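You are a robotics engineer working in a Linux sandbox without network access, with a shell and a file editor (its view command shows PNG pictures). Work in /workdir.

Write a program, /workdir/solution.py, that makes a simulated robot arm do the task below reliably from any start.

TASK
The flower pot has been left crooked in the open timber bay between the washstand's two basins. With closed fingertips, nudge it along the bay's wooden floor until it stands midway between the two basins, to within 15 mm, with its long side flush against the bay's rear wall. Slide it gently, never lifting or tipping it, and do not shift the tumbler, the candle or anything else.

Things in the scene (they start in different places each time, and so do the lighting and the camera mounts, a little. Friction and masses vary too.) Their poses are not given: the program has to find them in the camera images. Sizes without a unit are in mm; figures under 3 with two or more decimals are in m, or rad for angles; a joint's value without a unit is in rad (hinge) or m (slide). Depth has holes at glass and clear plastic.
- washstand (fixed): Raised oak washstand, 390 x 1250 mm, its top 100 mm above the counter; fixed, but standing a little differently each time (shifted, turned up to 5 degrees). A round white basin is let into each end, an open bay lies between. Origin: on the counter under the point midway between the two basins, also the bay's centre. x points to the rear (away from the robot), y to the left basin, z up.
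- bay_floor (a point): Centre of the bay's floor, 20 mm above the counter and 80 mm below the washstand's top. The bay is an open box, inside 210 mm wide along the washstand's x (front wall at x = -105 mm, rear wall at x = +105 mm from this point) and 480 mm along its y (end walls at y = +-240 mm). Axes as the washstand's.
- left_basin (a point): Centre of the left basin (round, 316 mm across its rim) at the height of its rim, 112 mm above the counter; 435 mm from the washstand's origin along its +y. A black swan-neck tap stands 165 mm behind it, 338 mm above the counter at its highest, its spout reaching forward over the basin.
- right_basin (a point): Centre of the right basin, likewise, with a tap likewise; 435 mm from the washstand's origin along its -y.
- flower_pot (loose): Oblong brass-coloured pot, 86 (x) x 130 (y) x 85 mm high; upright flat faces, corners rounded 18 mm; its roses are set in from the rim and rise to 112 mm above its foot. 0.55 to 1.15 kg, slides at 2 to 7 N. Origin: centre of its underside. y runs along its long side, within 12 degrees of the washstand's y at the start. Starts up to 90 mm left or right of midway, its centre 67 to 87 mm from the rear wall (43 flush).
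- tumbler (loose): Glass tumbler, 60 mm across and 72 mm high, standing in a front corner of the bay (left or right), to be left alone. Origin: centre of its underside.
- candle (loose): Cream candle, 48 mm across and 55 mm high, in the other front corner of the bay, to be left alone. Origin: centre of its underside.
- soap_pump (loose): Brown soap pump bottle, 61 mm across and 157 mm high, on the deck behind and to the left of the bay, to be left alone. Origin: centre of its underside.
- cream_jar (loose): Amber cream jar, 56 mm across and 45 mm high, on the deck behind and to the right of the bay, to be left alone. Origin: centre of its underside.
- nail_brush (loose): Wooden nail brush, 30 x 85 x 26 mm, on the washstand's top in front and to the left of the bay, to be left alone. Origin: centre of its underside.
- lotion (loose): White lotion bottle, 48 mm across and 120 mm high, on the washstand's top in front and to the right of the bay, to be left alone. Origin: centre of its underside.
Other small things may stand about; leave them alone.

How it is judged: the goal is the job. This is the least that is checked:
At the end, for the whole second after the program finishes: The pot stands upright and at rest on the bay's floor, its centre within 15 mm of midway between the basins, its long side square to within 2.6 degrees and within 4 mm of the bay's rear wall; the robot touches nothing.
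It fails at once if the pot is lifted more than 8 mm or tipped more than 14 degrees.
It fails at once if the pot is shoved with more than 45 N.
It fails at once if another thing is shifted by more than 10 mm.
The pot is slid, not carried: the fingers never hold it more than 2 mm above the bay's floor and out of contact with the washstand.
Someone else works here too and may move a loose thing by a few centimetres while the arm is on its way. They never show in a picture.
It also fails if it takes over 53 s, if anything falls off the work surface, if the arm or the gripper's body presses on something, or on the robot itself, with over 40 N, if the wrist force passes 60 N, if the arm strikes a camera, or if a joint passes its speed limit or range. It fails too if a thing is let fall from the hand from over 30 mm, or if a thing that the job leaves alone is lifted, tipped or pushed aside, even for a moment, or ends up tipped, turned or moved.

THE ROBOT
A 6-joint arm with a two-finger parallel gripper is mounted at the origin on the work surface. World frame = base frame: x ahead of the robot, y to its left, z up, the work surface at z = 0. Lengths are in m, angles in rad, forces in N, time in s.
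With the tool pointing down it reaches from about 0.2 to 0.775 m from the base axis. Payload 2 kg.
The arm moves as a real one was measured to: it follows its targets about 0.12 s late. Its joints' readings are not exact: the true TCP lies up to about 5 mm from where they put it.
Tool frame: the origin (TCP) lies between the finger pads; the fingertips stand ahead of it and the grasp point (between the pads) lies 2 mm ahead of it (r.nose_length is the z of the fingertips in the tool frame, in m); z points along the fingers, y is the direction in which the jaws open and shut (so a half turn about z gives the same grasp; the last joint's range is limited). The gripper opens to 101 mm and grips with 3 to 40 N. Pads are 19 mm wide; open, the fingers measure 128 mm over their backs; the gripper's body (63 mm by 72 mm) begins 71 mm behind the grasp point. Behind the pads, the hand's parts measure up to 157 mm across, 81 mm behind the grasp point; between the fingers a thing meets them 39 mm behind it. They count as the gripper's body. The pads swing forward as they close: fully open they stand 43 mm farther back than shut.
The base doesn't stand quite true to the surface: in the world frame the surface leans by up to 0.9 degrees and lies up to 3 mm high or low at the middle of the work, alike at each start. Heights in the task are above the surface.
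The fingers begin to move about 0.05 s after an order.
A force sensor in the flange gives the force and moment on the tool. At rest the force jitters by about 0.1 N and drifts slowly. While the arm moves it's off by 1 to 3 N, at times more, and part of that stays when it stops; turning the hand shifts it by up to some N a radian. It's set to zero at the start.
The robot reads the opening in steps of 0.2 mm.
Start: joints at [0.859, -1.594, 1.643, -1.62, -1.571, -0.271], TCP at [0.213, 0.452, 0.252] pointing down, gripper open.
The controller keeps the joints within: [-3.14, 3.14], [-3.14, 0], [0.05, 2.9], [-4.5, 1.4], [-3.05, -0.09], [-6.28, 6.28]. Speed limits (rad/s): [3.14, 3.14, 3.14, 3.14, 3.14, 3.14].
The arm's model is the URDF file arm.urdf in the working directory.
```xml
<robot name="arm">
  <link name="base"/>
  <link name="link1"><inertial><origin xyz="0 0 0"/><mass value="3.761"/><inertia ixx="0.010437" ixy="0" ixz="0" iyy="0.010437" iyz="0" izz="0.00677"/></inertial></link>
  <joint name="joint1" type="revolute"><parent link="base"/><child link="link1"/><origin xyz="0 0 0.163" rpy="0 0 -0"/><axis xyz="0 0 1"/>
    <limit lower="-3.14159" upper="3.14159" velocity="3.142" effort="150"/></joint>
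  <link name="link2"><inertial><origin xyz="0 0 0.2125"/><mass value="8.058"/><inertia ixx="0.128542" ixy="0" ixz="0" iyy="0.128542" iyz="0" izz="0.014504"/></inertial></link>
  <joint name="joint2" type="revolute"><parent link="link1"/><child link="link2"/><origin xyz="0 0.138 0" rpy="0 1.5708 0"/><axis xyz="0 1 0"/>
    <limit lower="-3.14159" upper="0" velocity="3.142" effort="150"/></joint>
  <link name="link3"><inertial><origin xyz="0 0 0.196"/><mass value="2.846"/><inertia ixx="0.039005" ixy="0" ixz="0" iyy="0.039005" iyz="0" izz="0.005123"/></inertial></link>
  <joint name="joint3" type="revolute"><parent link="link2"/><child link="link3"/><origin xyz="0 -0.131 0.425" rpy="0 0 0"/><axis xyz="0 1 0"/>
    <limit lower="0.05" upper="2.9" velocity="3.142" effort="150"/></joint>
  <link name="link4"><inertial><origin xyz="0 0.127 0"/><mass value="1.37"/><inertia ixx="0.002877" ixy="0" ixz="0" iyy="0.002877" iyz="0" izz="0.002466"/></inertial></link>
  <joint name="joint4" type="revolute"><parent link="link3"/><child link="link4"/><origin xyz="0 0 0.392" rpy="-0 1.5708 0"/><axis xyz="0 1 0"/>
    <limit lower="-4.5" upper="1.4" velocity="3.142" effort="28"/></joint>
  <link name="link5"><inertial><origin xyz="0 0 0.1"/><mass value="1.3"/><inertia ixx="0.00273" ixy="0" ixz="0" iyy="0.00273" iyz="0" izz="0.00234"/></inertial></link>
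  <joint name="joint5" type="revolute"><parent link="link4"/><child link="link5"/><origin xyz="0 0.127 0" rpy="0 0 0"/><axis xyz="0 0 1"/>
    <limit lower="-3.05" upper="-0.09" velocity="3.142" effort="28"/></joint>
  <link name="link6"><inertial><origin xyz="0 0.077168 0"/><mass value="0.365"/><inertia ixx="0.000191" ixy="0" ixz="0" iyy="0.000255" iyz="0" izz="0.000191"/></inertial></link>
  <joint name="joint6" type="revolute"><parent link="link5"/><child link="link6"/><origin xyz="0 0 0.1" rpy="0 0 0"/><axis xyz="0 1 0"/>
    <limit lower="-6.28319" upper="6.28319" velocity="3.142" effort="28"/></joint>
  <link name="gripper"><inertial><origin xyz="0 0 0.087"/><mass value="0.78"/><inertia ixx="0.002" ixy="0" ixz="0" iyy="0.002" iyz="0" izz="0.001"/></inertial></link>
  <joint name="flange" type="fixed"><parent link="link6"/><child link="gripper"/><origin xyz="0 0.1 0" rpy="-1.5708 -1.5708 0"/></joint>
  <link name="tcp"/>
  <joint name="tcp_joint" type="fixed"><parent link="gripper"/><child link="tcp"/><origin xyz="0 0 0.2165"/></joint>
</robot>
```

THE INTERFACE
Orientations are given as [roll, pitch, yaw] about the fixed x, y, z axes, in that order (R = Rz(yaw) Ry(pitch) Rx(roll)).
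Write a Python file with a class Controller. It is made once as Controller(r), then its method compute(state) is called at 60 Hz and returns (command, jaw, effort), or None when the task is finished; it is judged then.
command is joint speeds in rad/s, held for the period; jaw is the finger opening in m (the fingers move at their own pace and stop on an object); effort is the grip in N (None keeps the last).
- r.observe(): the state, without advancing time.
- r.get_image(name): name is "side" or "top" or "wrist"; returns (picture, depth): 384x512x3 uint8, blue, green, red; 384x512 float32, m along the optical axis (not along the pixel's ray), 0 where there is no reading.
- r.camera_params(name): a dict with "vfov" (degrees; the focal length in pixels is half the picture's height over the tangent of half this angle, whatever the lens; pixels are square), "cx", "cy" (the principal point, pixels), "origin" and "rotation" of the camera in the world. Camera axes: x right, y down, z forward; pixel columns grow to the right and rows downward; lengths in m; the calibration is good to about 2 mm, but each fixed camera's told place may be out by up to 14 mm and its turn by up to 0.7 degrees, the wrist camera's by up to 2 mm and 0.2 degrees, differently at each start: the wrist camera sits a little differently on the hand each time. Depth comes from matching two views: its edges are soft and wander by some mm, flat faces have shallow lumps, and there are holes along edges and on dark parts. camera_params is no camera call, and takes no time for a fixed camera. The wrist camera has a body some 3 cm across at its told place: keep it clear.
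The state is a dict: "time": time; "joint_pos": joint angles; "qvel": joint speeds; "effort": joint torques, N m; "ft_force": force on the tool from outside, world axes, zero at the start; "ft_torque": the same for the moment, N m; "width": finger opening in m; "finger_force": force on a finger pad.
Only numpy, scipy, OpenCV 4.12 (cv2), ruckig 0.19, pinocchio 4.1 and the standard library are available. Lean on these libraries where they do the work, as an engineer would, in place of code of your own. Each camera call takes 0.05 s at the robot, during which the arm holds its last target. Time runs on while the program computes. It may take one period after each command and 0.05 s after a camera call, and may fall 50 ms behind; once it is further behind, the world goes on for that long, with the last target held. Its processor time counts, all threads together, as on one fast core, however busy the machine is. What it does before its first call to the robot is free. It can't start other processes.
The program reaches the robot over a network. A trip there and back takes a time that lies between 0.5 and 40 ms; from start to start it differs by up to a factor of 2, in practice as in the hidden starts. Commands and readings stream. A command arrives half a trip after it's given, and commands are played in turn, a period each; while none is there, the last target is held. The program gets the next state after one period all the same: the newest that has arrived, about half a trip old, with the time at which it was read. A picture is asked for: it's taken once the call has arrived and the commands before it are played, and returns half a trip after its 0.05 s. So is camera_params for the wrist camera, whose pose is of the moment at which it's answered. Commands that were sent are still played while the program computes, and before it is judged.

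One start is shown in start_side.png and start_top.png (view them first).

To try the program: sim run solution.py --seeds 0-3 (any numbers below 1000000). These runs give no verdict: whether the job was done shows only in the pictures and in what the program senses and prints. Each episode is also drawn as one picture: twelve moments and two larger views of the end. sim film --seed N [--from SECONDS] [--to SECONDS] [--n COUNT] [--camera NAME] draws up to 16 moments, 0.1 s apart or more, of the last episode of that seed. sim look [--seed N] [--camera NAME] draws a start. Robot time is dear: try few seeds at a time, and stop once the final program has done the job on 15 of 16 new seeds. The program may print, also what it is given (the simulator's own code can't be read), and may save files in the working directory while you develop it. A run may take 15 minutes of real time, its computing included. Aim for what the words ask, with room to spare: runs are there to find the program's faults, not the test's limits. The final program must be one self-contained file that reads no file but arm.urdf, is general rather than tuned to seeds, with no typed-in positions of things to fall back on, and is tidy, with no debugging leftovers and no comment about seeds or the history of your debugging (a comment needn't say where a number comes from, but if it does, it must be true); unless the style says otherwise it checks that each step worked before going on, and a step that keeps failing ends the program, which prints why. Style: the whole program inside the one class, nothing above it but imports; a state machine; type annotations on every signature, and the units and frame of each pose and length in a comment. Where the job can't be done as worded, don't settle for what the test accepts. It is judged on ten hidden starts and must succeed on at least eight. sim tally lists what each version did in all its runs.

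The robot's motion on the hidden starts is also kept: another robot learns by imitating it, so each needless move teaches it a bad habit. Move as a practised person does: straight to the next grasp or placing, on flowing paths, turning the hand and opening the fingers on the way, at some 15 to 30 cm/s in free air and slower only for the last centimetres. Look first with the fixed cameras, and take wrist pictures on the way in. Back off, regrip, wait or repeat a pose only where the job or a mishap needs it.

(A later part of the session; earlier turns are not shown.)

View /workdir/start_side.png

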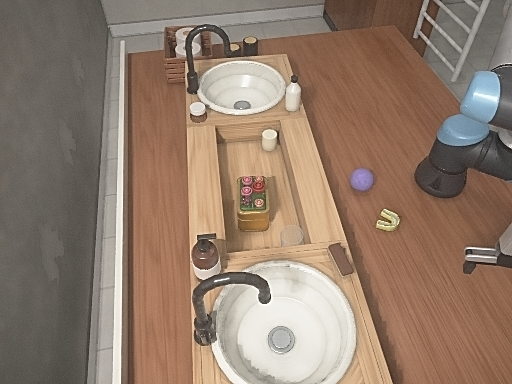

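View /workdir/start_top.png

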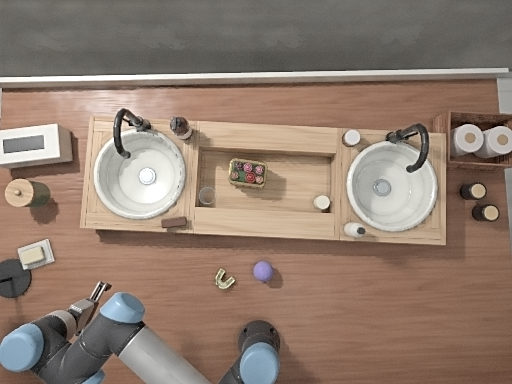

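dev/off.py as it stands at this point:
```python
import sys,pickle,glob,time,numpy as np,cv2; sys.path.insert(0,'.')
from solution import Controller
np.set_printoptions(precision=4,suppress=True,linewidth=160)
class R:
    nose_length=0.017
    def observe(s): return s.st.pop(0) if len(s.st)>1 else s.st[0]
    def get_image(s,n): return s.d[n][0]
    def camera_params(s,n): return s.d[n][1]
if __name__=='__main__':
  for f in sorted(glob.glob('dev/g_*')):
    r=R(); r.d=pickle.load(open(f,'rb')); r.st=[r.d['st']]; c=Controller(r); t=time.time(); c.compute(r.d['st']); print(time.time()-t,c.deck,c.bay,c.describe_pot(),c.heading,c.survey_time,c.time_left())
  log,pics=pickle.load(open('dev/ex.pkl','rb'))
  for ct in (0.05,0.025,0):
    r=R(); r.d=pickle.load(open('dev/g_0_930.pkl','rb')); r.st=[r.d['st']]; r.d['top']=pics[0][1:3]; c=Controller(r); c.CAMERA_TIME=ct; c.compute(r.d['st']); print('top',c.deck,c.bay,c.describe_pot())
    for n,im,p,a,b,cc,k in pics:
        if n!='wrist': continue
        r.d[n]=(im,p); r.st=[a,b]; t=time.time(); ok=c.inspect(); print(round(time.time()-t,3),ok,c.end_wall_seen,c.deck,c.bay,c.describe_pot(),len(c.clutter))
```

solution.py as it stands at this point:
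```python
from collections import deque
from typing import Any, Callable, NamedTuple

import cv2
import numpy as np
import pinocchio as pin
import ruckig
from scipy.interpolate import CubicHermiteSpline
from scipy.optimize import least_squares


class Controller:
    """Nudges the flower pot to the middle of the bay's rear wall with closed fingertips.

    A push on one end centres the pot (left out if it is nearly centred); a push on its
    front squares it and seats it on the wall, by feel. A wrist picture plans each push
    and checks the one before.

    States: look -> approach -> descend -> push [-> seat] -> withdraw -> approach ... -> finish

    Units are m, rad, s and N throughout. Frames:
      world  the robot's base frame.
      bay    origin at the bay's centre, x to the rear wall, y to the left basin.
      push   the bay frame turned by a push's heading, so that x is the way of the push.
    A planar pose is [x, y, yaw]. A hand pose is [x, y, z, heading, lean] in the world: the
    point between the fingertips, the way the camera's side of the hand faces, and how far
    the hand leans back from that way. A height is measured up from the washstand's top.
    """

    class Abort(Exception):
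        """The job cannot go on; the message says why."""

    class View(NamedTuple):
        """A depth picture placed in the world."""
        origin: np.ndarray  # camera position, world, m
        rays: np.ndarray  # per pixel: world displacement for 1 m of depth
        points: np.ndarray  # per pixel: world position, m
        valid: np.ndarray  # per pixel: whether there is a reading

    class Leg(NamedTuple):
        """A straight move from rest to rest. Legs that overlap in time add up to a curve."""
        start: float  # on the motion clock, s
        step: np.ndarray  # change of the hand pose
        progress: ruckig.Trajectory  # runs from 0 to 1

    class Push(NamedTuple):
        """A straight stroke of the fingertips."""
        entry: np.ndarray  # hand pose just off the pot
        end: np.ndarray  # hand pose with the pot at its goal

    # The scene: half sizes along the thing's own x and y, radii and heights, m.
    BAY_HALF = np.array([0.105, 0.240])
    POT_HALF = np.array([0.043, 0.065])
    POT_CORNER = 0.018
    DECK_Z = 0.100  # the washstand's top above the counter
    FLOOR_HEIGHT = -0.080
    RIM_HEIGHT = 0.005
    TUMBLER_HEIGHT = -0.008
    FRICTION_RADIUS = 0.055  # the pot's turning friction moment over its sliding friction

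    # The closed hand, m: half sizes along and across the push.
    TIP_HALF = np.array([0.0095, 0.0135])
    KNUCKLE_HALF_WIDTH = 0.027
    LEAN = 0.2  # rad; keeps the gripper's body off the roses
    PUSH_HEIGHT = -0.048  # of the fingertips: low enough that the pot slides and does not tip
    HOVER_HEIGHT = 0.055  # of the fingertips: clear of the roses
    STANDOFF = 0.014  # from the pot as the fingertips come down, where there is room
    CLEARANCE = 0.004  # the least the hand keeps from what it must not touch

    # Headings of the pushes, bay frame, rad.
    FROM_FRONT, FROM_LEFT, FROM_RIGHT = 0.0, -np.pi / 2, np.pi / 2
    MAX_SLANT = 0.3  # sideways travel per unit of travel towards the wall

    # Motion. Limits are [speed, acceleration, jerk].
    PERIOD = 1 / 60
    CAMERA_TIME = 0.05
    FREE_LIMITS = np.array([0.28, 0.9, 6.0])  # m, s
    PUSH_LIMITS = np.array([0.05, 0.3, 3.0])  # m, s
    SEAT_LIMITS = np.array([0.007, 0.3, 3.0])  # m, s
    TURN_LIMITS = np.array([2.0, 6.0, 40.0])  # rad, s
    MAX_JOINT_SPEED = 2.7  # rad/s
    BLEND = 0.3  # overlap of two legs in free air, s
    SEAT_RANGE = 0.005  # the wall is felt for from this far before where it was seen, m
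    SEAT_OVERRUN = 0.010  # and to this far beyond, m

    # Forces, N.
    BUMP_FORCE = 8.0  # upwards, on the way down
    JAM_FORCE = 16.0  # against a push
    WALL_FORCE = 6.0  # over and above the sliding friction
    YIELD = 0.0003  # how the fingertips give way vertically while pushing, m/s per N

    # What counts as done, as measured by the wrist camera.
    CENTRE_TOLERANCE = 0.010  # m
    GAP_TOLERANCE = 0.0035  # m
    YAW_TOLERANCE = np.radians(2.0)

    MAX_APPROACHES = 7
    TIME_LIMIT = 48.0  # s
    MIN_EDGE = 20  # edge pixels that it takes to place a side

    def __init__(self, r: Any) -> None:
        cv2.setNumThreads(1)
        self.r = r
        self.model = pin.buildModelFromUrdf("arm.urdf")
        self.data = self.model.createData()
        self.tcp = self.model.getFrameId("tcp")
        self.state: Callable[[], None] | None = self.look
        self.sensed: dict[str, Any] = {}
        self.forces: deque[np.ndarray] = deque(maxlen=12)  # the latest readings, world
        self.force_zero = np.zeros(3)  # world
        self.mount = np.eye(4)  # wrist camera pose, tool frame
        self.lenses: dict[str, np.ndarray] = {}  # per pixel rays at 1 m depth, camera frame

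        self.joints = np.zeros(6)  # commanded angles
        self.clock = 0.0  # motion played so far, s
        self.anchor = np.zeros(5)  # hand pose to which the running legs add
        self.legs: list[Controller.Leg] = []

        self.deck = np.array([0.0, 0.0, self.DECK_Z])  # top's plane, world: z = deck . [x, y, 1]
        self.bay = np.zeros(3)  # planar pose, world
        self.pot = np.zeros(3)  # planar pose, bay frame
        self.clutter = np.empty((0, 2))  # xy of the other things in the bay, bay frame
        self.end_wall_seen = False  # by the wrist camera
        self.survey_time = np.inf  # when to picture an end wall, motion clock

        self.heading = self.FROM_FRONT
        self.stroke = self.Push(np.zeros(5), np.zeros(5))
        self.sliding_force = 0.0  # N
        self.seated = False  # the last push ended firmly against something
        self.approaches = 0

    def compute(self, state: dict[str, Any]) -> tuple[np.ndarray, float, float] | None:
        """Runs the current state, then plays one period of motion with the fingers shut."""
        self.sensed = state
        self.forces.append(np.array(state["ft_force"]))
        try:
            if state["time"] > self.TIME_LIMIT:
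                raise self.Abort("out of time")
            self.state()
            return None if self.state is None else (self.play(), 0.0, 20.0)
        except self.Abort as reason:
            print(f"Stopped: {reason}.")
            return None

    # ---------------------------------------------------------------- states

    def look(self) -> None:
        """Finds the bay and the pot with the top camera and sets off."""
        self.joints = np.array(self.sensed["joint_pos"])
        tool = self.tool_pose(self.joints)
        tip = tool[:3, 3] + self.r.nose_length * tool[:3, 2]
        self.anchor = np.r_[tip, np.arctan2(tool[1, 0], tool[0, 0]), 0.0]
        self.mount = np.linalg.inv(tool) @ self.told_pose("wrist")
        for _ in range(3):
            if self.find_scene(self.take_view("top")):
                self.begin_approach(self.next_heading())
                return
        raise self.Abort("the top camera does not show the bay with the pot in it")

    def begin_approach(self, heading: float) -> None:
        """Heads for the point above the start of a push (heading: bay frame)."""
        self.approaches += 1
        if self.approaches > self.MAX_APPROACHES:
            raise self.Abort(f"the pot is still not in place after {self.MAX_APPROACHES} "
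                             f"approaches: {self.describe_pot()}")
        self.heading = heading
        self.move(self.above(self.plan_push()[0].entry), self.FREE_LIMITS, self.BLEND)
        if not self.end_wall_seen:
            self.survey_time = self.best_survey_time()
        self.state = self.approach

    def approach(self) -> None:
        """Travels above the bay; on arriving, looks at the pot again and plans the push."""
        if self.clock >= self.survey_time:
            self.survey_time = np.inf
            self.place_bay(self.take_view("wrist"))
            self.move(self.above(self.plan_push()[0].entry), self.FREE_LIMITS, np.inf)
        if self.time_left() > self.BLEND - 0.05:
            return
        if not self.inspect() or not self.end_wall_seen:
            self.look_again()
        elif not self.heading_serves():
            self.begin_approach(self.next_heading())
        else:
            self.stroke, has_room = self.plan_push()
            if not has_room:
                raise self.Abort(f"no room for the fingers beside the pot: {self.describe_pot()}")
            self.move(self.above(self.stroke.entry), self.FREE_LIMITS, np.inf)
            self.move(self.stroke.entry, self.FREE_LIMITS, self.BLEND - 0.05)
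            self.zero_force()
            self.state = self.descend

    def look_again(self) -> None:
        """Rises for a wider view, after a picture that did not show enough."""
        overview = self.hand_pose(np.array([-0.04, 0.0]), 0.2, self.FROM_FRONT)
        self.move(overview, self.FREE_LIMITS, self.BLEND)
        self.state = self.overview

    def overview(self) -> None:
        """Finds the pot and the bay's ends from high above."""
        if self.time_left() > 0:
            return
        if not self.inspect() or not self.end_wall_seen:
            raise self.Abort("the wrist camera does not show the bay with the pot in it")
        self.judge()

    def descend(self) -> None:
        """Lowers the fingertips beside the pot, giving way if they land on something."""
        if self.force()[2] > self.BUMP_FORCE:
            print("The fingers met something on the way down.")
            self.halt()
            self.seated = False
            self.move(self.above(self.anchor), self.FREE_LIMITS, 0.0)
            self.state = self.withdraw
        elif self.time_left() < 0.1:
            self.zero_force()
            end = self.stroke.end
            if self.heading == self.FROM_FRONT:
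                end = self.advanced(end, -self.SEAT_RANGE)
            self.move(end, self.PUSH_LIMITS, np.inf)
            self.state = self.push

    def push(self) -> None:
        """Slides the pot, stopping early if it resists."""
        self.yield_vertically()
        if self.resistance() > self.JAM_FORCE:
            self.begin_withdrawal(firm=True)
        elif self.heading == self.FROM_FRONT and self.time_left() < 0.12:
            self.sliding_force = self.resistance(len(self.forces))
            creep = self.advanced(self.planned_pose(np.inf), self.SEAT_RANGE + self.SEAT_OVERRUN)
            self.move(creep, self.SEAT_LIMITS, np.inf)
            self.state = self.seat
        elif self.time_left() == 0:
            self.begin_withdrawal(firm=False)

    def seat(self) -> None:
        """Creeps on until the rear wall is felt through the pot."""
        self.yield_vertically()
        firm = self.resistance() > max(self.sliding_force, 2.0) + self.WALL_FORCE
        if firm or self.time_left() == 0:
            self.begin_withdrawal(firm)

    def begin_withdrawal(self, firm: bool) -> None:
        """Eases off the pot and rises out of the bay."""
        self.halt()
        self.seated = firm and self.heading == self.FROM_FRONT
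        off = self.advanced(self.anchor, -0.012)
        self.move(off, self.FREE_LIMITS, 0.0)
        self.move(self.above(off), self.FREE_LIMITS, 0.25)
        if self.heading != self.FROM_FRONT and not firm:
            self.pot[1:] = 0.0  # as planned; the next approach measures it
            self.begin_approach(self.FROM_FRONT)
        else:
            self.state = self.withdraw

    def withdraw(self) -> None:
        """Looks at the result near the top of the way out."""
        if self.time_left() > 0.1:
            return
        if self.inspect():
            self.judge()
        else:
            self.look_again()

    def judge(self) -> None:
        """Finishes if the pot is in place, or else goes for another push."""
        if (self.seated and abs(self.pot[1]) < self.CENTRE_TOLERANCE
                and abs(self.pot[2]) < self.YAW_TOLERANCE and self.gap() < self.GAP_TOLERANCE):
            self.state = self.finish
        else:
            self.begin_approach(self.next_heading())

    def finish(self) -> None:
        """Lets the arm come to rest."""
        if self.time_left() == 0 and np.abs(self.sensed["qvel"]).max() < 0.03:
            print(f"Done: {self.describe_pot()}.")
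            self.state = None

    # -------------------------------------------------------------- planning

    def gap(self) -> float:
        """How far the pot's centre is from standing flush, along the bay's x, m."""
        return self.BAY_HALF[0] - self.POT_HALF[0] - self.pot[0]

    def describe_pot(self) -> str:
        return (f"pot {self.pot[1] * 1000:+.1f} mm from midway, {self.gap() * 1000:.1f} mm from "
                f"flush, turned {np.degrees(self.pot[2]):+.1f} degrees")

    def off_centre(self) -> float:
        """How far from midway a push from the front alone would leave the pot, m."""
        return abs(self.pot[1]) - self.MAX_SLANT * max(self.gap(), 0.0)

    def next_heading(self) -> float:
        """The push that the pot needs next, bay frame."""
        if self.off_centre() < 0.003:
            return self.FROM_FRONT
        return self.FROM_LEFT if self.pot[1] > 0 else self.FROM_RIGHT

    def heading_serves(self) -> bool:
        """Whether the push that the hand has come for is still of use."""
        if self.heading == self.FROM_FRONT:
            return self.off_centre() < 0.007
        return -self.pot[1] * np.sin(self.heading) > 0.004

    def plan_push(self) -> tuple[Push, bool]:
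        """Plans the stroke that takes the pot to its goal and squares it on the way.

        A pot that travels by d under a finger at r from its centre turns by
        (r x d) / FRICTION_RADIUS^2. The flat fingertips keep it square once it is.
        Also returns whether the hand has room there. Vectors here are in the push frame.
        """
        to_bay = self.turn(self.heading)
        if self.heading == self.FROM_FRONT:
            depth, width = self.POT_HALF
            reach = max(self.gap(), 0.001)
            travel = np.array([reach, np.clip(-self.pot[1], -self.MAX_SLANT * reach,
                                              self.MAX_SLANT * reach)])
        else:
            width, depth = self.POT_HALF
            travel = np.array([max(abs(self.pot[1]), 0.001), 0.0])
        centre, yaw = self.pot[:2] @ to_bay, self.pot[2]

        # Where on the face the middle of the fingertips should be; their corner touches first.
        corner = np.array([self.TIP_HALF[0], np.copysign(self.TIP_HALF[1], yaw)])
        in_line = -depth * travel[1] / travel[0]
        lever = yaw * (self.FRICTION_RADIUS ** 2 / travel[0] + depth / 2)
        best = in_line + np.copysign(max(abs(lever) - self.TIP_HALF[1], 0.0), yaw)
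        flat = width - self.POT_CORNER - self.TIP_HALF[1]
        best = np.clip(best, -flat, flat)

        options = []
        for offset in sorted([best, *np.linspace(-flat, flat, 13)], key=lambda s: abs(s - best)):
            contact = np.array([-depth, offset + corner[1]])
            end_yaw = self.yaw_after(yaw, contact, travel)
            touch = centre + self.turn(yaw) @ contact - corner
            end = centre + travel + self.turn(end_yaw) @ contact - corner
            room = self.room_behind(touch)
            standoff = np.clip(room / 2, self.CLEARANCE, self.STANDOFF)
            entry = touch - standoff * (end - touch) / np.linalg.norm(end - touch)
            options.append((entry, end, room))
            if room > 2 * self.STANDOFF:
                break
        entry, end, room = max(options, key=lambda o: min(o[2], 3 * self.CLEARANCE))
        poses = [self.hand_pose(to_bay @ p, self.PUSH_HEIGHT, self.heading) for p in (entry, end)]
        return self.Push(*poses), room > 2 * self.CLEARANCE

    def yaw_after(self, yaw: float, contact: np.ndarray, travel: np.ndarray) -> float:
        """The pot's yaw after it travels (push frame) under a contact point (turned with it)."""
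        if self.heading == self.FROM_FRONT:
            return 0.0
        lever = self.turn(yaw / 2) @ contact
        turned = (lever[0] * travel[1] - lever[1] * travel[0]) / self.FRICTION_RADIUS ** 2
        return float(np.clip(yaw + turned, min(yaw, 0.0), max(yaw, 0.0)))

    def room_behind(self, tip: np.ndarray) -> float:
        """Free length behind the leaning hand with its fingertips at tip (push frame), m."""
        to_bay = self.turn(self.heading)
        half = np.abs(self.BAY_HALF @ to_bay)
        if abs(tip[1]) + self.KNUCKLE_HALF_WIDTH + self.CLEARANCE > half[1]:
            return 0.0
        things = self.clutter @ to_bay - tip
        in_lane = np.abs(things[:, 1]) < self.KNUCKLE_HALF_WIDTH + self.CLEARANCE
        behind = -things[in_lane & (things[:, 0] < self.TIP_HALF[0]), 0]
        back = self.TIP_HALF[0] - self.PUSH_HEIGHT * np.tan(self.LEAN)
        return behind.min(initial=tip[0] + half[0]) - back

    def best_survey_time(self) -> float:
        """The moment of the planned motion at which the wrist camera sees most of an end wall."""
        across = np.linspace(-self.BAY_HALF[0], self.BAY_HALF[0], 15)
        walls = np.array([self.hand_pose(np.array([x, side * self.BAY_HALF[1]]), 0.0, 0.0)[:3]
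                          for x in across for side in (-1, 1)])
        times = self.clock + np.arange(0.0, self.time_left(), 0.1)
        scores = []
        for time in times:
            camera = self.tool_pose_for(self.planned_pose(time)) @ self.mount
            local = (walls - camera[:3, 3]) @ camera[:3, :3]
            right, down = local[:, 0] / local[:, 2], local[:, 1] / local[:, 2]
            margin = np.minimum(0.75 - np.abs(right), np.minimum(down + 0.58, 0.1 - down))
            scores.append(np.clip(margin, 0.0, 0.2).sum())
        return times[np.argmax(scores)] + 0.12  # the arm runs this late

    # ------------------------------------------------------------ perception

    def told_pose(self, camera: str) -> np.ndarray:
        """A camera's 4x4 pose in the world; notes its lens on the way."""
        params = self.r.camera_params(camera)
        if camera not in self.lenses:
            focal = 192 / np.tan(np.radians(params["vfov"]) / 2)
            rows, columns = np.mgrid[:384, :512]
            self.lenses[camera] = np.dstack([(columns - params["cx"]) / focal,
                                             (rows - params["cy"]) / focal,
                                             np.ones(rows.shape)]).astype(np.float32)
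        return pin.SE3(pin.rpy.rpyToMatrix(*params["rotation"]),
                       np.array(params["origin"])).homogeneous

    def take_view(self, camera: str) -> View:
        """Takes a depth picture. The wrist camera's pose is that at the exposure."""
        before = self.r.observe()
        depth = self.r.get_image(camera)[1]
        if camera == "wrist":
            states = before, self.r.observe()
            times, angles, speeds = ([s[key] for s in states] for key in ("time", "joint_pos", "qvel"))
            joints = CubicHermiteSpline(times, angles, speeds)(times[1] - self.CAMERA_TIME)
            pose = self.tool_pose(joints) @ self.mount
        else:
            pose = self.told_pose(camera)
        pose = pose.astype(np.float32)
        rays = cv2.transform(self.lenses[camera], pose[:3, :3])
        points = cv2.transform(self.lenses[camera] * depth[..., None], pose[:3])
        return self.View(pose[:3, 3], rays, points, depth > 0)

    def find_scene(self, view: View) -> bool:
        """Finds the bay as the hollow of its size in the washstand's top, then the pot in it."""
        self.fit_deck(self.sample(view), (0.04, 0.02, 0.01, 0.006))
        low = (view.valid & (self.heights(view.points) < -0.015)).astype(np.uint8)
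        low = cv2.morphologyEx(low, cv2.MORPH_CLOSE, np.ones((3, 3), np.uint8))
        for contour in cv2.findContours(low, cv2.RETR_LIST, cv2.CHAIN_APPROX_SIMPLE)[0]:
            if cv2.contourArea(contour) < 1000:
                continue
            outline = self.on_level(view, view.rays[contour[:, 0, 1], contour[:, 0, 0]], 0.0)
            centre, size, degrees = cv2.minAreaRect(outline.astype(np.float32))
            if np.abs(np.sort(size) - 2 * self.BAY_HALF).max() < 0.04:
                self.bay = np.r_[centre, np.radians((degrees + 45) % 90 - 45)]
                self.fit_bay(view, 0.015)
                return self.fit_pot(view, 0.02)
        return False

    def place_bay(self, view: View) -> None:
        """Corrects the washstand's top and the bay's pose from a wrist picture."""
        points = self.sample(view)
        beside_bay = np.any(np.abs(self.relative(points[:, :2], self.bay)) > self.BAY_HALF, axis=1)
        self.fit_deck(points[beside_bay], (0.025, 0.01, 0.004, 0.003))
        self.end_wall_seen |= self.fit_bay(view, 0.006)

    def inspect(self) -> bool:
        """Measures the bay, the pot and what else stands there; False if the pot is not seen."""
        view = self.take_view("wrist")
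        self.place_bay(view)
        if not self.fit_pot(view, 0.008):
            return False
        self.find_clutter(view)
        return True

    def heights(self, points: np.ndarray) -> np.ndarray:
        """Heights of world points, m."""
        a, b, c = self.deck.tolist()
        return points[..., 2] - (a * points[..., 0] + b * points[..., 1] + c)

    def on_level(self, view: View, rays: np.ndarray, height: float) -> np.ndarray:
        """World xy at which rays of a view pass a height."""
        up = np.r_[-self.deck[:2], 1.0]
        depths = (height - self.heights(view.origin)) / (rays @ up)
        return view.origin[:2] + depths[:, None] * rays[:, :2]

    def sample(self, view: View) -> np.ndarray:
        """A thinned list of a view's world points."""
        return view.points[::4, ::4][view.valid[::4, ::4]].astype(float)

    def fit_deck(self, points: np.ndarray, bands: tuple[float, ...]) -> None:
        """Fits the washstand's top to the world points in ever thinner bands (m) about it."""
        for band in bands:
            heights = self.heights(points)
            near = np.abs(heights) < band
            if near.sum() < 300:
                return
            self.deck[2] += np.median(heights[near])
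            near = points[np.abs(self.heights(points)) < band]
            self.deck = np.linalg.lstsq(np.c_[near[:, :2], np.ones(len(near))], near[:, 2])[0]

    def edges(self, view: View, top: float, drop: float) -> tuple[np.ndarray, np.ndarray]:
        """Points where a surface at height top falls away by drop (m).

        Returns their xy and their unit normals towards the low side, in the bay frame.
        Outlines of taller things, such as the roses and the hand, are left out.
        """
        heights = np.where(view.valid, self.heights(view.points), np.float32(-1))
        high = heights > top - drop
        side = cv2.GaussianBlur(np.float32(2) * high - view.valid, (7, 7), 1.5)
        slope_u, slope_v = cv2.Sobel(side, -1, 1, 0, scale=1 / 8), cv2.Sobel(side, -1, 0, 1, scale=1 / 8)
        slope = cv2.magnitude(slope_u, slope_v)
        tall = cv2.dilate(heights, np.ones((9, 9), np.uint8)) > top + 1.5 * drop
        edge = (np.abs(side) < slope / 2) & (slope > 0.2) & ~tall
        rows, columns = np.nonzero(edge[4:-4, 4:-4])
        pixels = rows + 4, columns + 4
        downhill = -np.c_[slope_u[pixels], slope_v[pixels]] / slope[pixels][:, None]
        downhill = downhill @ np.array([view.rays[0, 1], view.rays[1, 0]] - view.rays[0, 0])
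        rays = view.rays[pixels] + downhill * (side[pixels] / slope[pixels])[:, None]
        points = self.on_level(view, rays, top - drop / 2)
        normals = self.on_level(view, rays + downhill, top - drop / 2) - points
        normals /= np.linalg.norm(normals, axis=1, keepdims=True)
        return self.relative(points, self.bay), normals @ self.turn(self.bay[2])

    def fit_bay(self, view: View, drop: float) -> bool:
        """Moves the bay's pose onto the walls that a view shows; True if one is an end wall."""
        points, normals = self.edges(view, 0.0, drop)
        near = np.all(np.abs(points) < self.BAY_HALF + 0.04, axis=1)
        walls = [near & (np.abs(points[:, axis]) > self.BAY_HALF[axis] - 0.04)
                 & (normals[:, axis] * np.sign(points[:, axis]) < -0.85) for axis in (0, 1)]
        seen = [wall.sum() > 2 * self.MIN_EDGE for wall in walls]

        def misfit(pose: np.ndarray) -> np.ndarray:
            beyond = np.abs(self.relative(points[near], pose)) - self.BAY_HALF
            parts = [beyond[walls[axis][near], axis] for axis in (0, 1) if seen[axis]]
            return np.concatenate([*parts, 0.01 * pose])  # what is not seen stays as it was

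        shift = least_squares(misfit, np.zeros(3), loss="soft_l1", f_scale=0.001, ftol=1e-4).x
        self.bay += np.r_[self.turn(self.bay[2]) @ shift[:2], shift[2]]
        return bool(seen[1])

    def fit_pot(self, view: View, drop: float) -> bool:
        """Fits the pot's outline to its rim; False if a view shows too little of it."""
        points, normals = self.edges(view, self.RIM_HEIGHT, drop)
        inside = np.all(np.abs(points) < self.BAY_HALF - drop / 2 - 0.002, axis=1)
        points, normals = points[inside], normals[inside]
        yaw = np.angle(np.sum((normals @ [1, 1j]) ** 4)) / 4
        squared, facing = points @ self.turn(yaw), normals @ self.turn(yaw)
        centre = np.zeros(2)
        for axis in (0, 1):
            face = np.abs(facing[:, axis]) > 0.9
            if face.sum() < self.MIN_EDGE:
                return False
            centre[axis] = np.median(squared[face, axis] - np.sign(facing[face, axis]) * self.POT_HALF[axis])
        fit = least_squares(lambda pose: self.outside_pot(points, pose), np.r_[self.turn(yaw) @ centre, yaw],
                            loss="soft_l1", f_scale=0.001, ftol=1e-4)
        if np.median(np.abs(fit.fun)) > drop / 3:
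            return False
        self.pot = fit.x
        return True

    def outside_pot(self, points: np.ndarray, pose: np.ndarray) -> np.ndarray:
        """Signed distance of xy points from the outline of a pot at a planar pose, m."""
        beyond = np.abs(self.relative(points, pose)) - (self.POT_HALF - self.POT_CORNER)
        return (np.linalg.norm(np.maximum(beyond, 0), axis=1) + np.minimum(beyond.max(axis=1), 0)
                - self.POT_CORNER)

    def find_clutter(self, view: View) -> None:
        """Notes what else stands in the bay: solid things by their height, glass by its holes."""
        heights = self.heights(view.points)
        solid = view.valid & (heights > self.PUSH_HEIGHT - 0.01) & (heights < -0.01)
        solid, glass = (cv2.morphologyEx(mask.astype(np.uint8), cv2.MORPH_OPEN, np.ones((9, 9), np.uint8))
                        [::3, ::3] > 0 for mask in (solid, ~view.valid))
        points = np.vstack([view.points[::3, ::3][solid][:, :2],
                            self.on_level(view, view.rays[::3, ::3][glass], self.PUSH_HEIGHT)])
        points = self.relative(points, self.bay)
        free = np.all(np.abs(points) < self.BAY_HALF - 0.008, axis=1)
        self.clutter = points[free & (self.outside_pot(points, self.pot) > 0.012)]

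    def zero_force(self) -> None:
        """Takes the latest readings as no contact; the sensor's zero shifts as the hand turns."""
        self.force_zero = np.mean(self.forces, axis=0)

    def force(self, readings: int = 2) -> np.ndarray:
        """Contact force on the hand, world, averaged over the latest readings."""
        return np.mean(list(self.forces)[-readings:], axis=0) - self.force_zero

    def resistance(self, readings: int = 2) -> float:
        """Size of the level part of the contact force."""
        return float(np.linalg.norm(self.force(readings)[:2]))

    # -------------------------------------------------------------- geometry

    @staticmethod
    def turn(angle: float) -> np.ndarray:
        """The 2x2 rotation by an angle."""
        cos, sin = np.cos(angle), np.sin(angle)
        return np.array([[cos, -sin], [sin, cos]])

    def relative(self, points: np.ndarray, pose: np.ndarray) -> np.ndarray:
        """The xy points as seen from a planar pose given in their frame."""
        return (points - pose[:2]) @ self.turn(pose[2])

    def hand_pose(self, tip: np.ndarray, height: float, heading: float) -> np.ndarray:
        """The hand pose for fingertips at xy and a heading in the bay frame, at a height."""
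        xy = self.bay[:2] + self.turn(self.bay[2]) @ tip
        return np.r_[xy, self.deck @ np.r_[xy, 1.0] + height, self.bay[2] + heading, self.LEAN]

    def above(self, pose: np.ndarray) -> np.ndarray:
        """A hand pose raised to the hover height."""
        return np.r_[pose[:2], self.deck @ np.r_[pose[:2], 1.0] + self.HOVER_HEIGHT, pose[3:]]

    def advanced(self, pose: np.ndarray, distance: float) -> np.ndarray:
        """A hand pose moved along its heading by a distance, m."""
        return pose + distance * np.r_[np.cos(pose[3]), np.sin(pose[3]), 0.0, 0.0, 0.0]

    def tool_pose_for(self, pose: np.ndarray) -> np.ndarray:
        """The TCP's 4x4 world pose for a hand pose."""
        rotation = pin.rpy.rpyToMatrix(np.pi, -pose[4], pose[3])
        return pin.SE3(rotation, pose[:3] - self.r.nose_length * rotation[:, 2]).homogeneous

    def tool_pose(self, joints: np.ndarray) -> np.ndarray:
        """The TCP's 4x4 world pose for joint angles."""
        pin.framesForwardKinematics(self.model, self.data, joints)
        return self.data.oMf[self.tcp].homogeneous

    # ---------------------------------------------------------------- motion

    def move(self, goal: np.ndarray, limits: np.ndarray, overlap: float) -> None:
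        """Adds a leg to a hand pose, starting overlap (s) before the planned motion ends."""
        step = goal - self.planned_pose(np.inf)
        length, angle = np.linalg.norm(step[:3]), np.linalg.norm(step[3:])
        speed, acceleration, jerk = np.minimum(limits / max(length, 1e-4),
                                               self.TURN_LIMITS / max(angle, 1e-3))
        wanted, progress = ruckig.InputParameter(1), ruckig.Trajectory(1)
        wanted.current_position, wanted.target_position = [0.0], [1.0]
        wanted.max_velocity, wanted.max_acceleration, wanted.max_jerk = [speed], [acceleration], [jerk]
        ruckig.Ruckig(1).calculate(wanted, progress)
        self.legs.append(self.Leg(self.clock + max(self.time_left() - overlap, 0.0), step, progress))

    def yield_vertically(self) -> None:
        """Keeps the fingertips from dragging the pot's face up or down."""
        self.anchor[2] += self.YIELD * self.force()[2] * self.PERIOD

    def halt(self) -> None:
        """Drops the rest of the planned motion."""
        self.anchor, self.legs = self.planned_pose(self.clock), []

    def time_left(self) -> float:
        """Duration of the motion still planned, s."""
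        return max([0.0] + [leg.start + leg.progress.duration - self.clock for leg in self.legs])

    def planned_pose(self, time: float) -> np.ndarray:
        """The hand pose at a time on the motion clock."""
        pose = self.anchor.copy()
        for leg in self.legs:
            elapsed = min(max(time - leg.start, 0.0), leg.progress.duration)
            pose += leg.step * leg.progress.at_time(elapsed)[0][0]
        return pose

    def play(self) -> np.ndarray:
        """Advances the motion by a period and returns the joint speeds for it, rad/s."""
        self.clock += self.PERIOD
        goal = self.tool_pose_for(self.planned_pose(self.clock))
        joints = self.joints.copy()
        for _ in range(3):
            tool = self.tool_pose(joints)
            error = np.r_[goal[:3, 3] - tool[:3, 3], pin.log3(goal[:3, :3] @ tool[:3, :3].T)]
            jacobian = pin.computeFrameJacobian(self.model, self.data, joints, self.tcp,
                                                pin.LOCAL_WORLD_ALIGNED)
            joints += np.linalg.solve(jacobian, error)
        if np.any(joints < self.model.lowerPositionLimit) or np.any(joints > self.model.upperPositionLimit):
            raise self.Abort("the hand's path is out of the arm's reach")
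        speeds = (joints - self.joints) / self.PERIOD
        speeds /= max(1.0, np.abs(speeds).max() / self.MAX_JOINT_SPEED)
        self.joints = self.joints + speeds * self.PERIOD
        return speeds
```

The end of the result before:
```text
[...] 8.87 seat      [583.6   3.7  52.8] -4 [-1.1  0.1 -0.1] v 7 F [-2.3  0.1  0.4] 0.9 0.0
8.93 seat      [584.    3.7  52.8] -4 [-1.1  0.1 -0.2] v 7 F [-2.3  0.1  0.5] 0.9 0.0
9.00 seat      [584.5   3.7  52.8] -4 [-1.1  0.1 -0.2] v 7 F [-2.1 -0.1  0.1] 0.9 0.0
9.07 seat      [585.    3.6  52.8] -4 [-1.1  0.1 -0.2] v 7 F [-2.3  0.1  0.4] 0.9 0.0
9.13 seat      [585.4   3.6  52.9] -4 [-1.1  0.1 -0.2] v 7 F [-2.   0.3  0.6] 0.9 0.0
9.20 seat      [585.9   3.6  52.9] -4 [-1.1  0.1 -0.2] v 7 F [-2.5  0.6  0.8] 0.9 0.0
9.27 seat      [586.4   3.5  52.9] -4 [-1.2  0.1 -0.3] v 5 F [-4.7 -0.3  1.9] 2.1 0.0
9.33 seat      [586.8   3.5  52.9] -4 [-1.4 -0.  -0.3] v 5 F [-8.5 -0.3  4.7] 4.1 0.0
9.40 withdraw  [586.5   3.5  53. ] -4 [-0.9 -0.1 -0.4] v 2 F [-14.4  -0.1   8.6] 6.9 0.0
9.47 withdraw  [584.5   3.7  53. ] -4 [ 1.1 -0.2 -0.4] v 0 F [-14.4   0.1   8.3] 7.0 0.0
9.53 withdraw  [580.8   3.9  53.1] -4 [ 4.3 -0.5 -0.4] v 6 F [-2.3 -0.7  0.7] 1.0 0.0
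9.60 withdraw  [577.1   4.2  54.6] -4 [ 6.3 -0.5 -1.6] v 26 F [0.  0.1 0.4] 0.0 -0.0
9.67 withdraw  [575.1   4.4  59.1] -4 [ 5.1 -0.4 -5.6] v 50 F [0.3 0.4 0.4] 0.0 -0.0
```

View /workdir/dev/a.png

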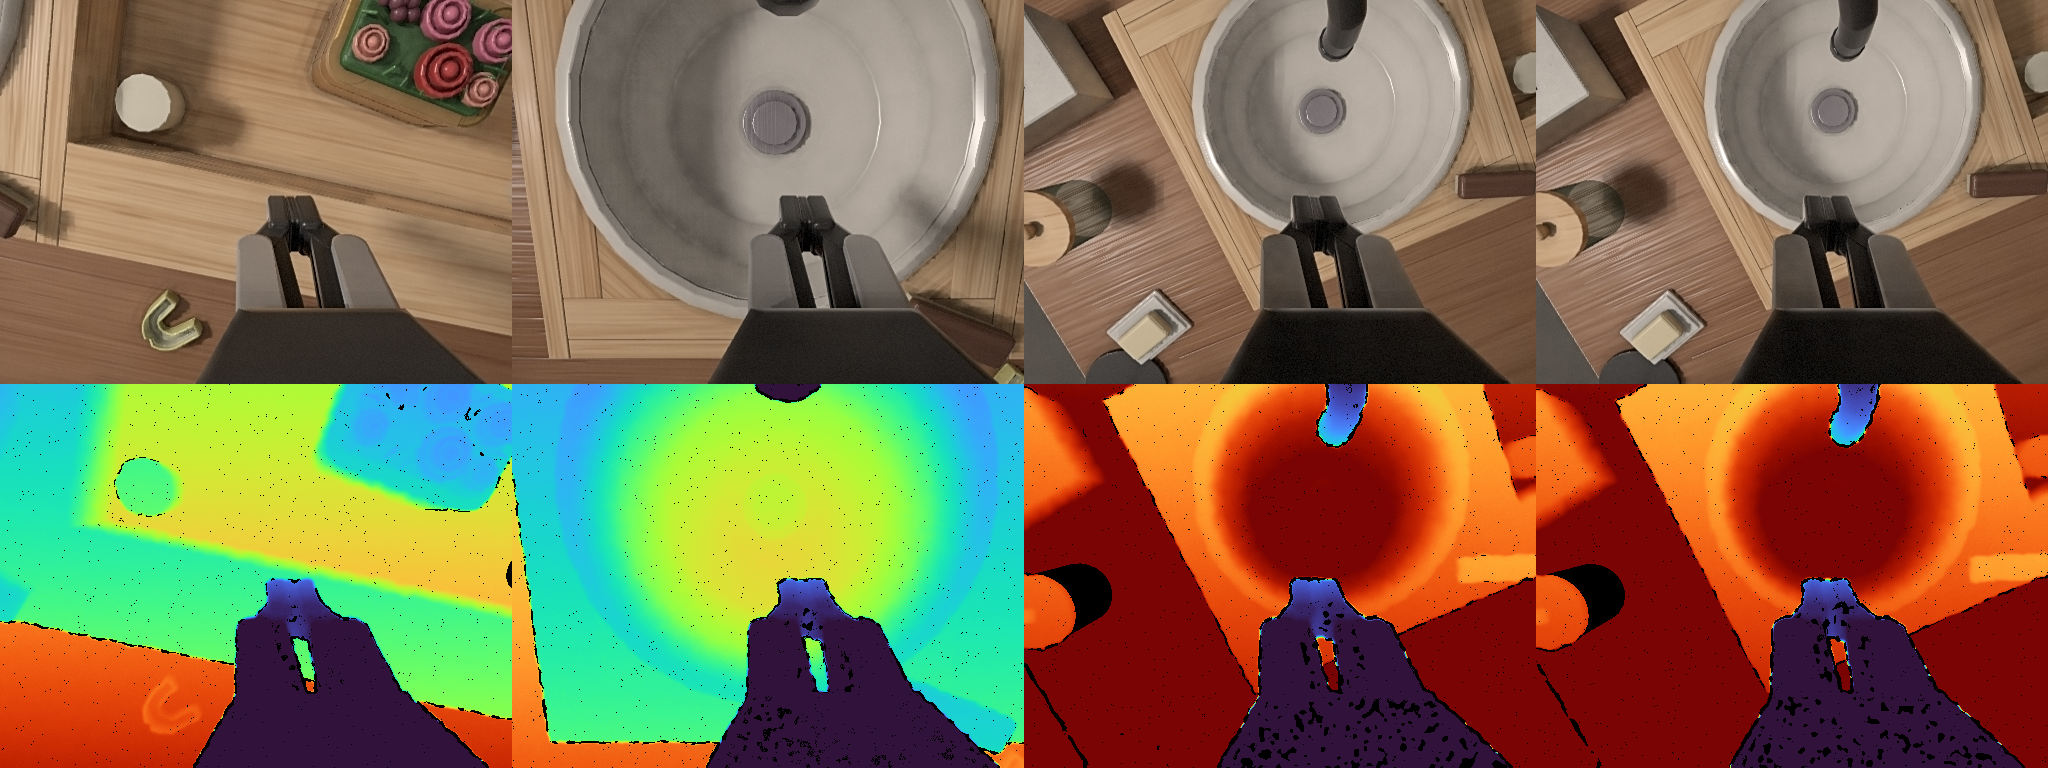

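```bash
cd /workdir; python3 - <<'E'
s=open('solution.py').read()
def rep(a,b):
    global s
    assert s.count(a)==1,a
    s=s.replace(a,b)
a=s.index("    def fit_bay("); b=s.index("    def fit_pot(")
s=s[:a]+'''    def fit_bay(self, view: View, drop: float) -> bool:
        """Moves the bay's pose onto the walls that a view shows; True if one is an end wall.

        drop (m) sets the level at which edges are taken. A poor fit changes nothing.
        """
        points, normals = self.edges(view, 0.0, drop)
        beyond = np.abs(points) - self.BAY_HALF
        walls = ((beyond.max(axis=1, keepdims=True) < self.BAY_DOUBT) & (beyond > -self.BAY_DOUBT)
                 & (normals * np.sign(points) < -0.85))
        walls &= walls.sum(axis=0) > 2 * self.MIN_EDGE
        index, axis = np.nonzero(walls)
        if not len(index):
            return False
        expected = np.sign(points[index, axis]) * self.BAY_HALF[axis]

        def misfit(shift: np.ndarray) -> np.ndarray:
            """Distances from the walls, m, and a weak pull that holds whatever is not seen."""
            return np.r_[self.relative(points, shift)[index, axis] - expected, 0.01 * shift]

        fit = least_squares(misfit, np.zeros(3), **self.ROBUST_FIT)
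        if np.median(np.abs(fit.fun)) > drop / 3 or np.abs(fit.x[:2]).max() > self.BAY_DOUBT:
            return False
        self.bay += np.r_[self.turn(self.bay[2]) @ fit.x[:2], fit.x[2]]
        return bool(axis.any())

'''+s[b:]
rep('''        fit = least_squares(lambda pose: self.outside_pot(points, pose), np.r_[self.turn(yaw) @ centre, yaw],
                            loss="soft_l1", f_scale=0.001, ftol=1e-4)
''','''        guess = np.r_[self.turn(yaw) @ centre, yaw]
        fit = least_squares(self.outside_pot, guess, args=(points,), **self.ROBUST_FIT)
''')
rep("def outside_pot(self, points: np.ndarray, pose: np.ndarray)","def outside_pot(self, pose: np.ndarray, points: np.ndarray)")
rep("Signed distance of xy points from the outline of a pot at a planar pose, m.","Signed distance from a pot at a planar pose to xy points, all in the bay frame, m.")
rep("self.outside_pot(points, self.pot)","self.outside_pot(self.pot, points)")
rep("""            centre[axis] = np.median(squared[face, axis] - np.sign(facing[face, axis]) * self.POT_HALF[axis])
""","""            outward = np.sign(facing[face, axis]) * self.POT_HALF[axis]
            centre[axis] = np.median(squared[face, axis] - outward)
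""")
rep('''"""Fits the pot's outline to its rim; False if a view shows too little of it."""''','''"""Fits the pot's outline to its rim, drop (m) below the top; False if too little shows."""''')
rep("""    MAX_APPROACHES = 7
    TIME_LIMIT = 48.0  # s
    MIN_EDGE = 20  # edge pixels that it takes to place a side
""","""    # Perception.
    MIN_EDGE = 20  # edge pixels that it takes to place a side
    BAY_DOUBT = 0.04  # how far the bay may be from where the top camera puts it, m
    ROBUST_FIT = {"loss": "soft_l1", "f_scale": 0.001, "ftol": 1e-4}  # for misfits in m

    # When to give up.
    MAX_APPROACHES = 7
    TIME_LIMIT = 48.0  # s
""")
rep("""    STANDOFF =""","""    LEAD_IN = 0.05  # from higher up, the hand comes down to the hover height vertically for this far
    STANDOFF =""")
rep("""        self.move(self.above(self.plan_push()[0].entry), self.FREE_LIMITS, self.BLEND)
""","""        hover = self.above(self.plan_push()[0].entry)
        higher = hover.copy()
        higher[2] += np.clip(self.planned_pose(np.inf)[2] - hover[2], 0.0, self.LEAD_IN)
        self.move(higher, self.FREE_LIMITS, self.BLEND)
        self.move(hover, self.FREE_LIMITS, self.BLEND)
""")
a=s.index("        if self.time_left() > self.BLEND - 0.05:"); b=s.index("    def look_again")
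s=s[:a]+'''        if self.time_left() > self.SHORT_BLEND:
            return
        if not self.inspect() or not self.end_wall_seen:
            self.look_again()
        elif not self.heading_serves():
            self.begin_approach(self.next_heading())
        else:
            self.begin_descent()

    def begin_descent(self) -> None:
        """Comes down for the push if the hand has room; a blocked end waits for the front push."""
        if self.sensed["width"] > 0.003:  # m
            raise self.Abort("the fingers did not close")
        self.stroke, has_room = self.plan_push()
        if has_room:
            self.move(self.above(self.stroke.entry), self.FREE_LIMITS, np.inf)
            self.move(self.stroke.entry, self.FREE_LIMITS, self.SHORT_BLEND)
            self.zero_force()
            self.state = self.descend
        elif self.heading != self.FROM_FRONT and not self.end_blocked:
            self.end_blocked = True
            self.begin_approach(self.FROM_FRONT)
        else:
            raise self.Abort(f"no room for the fingers beside the pot: {self.describe_pot()}")

'''+s[b:]
rep("""            return self.off_centre() < 0.007
        return -self.pot[1] * np.sin(self.heading) > 0.004
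""","""            return self.off_centre() < 0.007 or self.end_blocked  # m
        return -self.pot[1] * np.sin(self.heading) > 0.004  # m
""")
rep("self.off_centre() < 0.003:","self.off_centre() < 0.003:  # m")
rep("""        self.sliding_force = 0.0""","""        self.end_blocked = False  # the hand once found no room at an end of the pot
        self.sliding_force = 0.0""")
rep("""    SEAT_RANGE =""","""    SHORT_BLEND = 0.25  # the same beside the pot, s
    ARM_LAG = 0.12  # s
    BACK_OFF = 0.012  # from the pot before rising, m
    SEAT_RANGE =""")
rep("self.move(self.above(off), self.FREE_LIMITS, 0.25)","self.move(self.above(off), self.FREE_LIMITS, self.SHORT_BLEND)")
rep("self.anchor, -0.012)","self.anchor, -self.BACK_OFF)")
rep(" + 0.12  # the arm runs this late"," + self.ARM_LAG")
rep("self.time_left() < 0.12:","self.time_left() < self.CREEP_BLEND:")
rep("self.time_left() < 0.1:","self.time_left() < self.CREEP_BLEND:")
rep("self.time_left() > 0.1:","self.time_left() > self.CREEP_BLEND:")
rep("""    ARM_LAG =""","""    CREEP_BLEND = 0.11  # a leg is all but over this long before its end, s
    ARM_LAG =""")
rep("max(self.sliding_force, 2.0) + self.WALL_FORCE","max(self.sliding_force + self.WALL_FORCE, self.FIRM_FORCE)")
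rep("""    YIELD =""","""    FIRM_FORCE = 9.0  # more than the pot ever takes to slide
    YIELD =""")
rep("np.array([-0.04, 0.0]), 0.2, self.FROM_FRONT)","np.array([-0.04, 0.0]), 0.2, self.FROM_FRONT)  # bay frame, m")
rep("""max() < 0.03:""","""max() < 0.03:  # rad/s""")
rep("    CAMERA_TIME = 0.05\n","    CAMERA_TIME = 0.05  # s\n")
rep("    PERIOD = 1 / 60\n","    PERIOD = 1 / 60  # s\n")
rep("""            times, angles, speeds = ([s[key] for s in states] for key in ("time", "joint_pos", "qvel"))
""","""            times, angles, speeds = ([state[key] for state in states]
                                     for key in ("time", "joint_pos", "qvel"))
""")
rep("""        slope_u, slope_v = cv2.Sobel(side, -1, 1, 0, scale=1 / 8), cv2.Sobel(side, -1, 0, 1, scale=1 / 8)
""","""        slope_u = cv2.Sobel(side, -1, 1, 0, scale=1 / 8)
        slope_v = cv2.Sobel(side, -1, 0, 1, scale=1 / 8)
""")
rep("""        solid, glass = (cv2.morphologyEx(mask.astype(np.uint8), cv2.MORPH_OPEN, np.ones((9, 9), np.uint8))
                        [::3, ::3] > 0 for mask in (solid, ~view.valid))
""","""        speck = np.ones((9, 9), np.uint8)
        solid, glass = (cv2.morphologyEx(mask.astype(np.uint8), cv2.MORPH_OPEN, speck)[::3, ::3] > 0
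                        for mask in (solid, ~view.valid))
""")
rep("""            margin = np.minimum(0.75""","""            # How far inside the part of the picture that the hand leaves free, in focal lengths.
            margin = np.minimum(0.75""")
open('solution.py','w').write(s)
E
cat >> dev/wrap.txt <<'E'
E
cat > dev/replay.py <<'E'
import sys,glob,pickle,numpy as np,time; sys.path[:0]=['.','dev']
from off import R,Controller
g=pickle.load(open('dev/g_0_930.pkl','rb'))
for f in sorted(glob.glob('dev/r_*')):
    d=pickle.load(open(f,'rb')); r=R(); r.d={'top':(d['pics'][0][1],d['top']),'wrist':g['wrist']}; r.st=[g['st']]
    c=Controller(r); c.compute(g['st']); print(f,(c.bay*1000).round(1))
    for n,im,a,b,stn in d['pics'][1:]:
        if n!='wrist': continue
        r.d[n]=(im,g['wrist'][1]); r.st=[a,b]; t=time.time(); ok=c.inspect(); print('   ',round(time.time()-t,3),ok,c.end_wall_seen,(c.bay*1000).round(1),c.describe_pot())
E
OMP_NUM_THREADS=1 python3 dev/replay.py 2>&1 | cut -c1-130; sed -n '/def plan_push/,/def room_behind/p' solution.py | head -5
```

```text
dev/r_447676.pkl [560.9  34.2 -46. ]
    0.021 False True [567.4  37.3 -44. ] pot +65.7 mm from midway, 36.2 mm from flush, turned +8.8 degrees
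    0.03 True True [568.4  34.7 -35.6] pot +69.5 mm from midway, 39.0 mm from flush, turned +6.5 degrees
    0.027 True True [564.9  33.5 -39.5] pot +3.1 mm from midway, 38.8 mm from flush, turned -0.5 degrees
    0.024 True True [564.5  33.5 -44. ] pot +0.0 mm from midway, 1.4 mm from flush, turned +0.2 degrees
    0.024 True True [564.5  33.5 -45.1] pot -0.1 mm from midway, 1.3 mm from flush, turned +0.3 degrees
dev/r_453050.pkl [547.9  59.1  81.1]
    0.015 True True [558.8  40.8  81.2] pot -11.4 mm from midway, 38.9 mm from flush, turned -1.2 degrees
    0.022 True True [557.9  40.8  88.2] pot -15.7 mm from midway, 36.1 mm from flush, turned -1.8 degrees
    0.023 True True [558.5  40.8  70. ] pot +2.4 mm from midway, 38.4 mm from flush, turned +0.5 degrees
    0.025 True True [559.7  40.9  84.6] pot -0.7 mm from midway, 1.7 mm from flush, turned +0.0 degrees
    0.021 True True [559.7  40.9  84. ] pot -0.5 mm from midway, 1.3 mm from flush, turned +0.3 degrees
dev/r_455746.pkl [564.8   3.4 -82.9]
    0.018 False True [576.    2.2 -69. ] pot -19.9 mm from midway, 29.8 mm from flush, turned -8.2 degrees
    0.021 True True [575.6   2.2 -66.4] pot -25.2 mm from midway, 31.0 mm from flush, turned -7.4 degrees
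    0.019 True True [575.8   2.2 -74.7] pot +1.6 mm from midway, 32.7 mm from flush, turned +0.8 degrees
    0.017 True True [576.2   2.1 -72.2] pot -0.1 mm from midway, 1.0 mm from flush, turned -0.0 degrees
    0.021 True True [576.2   2.1 -71.8] pot +0.0 mm from midway, 1.2 mm from flush, turned +0.2 degrees
dev/r_467040.pkl [567.4  28.7 -40.3]
    0.018 False True [571.4  29.1 -37.5] pot -22.9 mm from midway, 40.6 mm from flush, turned -11.2 degrees
    0.025 True True [570.3  29.1 -34.2] pot -22.5 mm from midway, 41.8 mm from flush, turned -10.4 degrees
    0.027 True True [572.   29.1 -39.3] pot +0.6 mm from midway, 43.2 mm from flush, turned -1.4 degrees
    0.019 True True [572.2  29.1 -38.1] pot -0.3 mm from midway, 1.3 mm from flush, turned -0.1 degrees
    0.022 True True [572.2  29.1 -38.5] pot -0.5 mm from midway, 1.1 mm from flush, turned +0.2 degrees
dev/r_471654.pkl [561.2 -14.6 -77.4]
    0.027 False True [552.9 -17.1 -65.4] pot +41.4 mm from midway, 29.8 mm from flush, turned -9.1 degrees
    0.027 True True [553.7 -18.4 -68.2] pot +43.8 mm from midway, 33.5 mm from flush, turned -11.0 degrees
    0.024 True True [550.5 -20.3 -67.8] pot +3.0 mm from midway, 32.1 mm from flush, turned -0.1 degrees
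    0.02 True True [550.2 -20.3 -73.2] pot -0.3 mm from midway, 1.2 mm from flush, turned -0.1 degrees
    0.02 True True [550.4 -20.3 -72.3] pot -0.1 mm from midway, 1.5 mm from flush, turned +0.5 degrees
dev/r_472732.pkl [585.4 -12.9  45.1]
    0.032 True True [575.2 -19.   57.7] pot +76.6 mm from midway, 30.7 mm from flush, turned +10.0 degrees
    0.027 True True [574.7 -20.   54.6] pot +76.1 mm from midway, 30.2 mm from flush, turned +9.9 degrees
    0.027 True True [573.2 -22.1  54.7] pot +2.0 mm from midway, 29.1 mm from flush, turned +0.2 degrees
    0.024 True True [573.2 -22.1  53.3] pot -0.0 mm from midway, 1.7 mm from flush, turned +0.3 degrees
    0.022 True True [573.1 -22.1  53.2] pot +0.2 mm from midway, 1.3 mm from flush, turned -0.4 degrees
dev/r_480280.pkl [570.5 -19.6 -94.8]
    0.016 True True [567.3 -19.4 -77.5] pot +76.2 mm from midway, 28.3 mm from flush, turned +5.9 degrees
    0.014 True True [568.  -21.3 -76.8] pot +76.5 mm from midway, 29.3 mm from flush, turned +5.0 degrees
    0.015 True True [563.9 -23.  -77.3] pot +3.1 mm from midway, 27.9 mm from flush, turned -0.3 degrees
    0.013 True True [563.8 -23.  -83.7] pot +0.6 mm from midway, 1.4 mm from flush, turned +0.3 degrees
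    0.012 True True [563.6 -23.  -83.6] pot +0.2 mm from midway, 1.1 mm from flush, turned -0.2 degrees
dev/r_483744.pkl [545.1 -32.9  18.9]
    0.02 True True [545.6 -25.   19. ] pot -10.1 mm from midway, 43.2 mm from flush, turned -6.9 degrees
    0.016 False True [545.6 -25.   19. ] pot -10.1 mm from midway, 43.2 mm from flush, turned -6.9 degrees
    0.018 False True [545.5 -22.6   8.8] pot -10.1 mm from midway, 43.2 mm from flush, turned -6.9 degrees
    0.016 False True [545.5 -22.6  11.1] pot -10.1 mm from midway, 43.2 mm from flush, turned -6.9 degrees
dev/r_489007.pkl [554.5  36.9  45.5]
    0.025 True True [553.3  44.   55.7] pot -17.9 mm from midway, 28.9 mm from flush, turned -2.1 degrees
    0.023 True True [552.6  43.9  57.4] pot -21.7 mm from midway, 25.8 mm from flush, turned -3.5 degrees
    0.022 True True [553.1  44.   47.8] pot +1.5 mm from midway, 26.7 mm from flush, turned +0.5 degrees
    0.018 True True [553.3  44.   51.3] pot +0.3 mm from midway, 0.9 mm from flush, turned +0.0 degrees
    0.019 True True [553.5  44.   52.2] pot +0.1 mm from midway, 1.1 mm from flush, turned +0.5 degrees
dev/r_490762.pkl [556.1 -17.7 -16.5]
    0.024 False True [563.5 -13.7 -13.9] pot +22.6 mm from midway, 22.2 mm from flush, turned -2.4 degrees
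    0.02 True True [563.7 -15.8 -12.3] pot +26.3 mm from midway, 25.5 mm from flush, turned -4.5 degrees
    0.025 True True [560.8 -17.3  -3.5] pot +1.7 mm from midway, 24.4 mm from flush, turned +0.5 degrees
    0.031 True True [560.9 -17.3 -19.1] pot +2.0 mm from midway, 1.4 mm from flush, turned +0.0 degrees
    0.029 True True [561.1 -17.3 -17.4] pot +1.8 mm from midway, 1.4 mm from flush, turned +0.3 degrees
dev/r_494752.pkl [572.7 -23.8 -69.1]
    0.013 False True [573.8 -26.3 -63.2] pot -64.2 mm from midway, 31.5 mm from flush, turned +6.7 degrees
    0.017 True True [574.1 -28.7 -55.1] pot -67.0 mm from midway, 33.8 mm from flush, turned +7.5 degrees
    0.015 True True [574.1 -28.7 -64.7] pot +2.7 mm from midway, 33.6 mm from flush, turned +0.5 degrees
    0.014 True True [575.3 -28.7 -58.4] pot +0.6 mm from midway, 1.6 mm from flush, turned -0.3 degrees
    0.013 True True [575.1 -28.7 -61.1] pot +0.7 mm from midway, 1.4 mm from flush, turned -0.1 degrees
    def plan_push(self) -> tuple[Push, bool]:
        """Plans the stroke that takes the pot to its goal and squares it on the way.

        A pot that travels by d under a finger at r from its centre turns by
        (r x d) / FRICTION_RADIUS^2. The flat fingertips keep it square once it is.
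```

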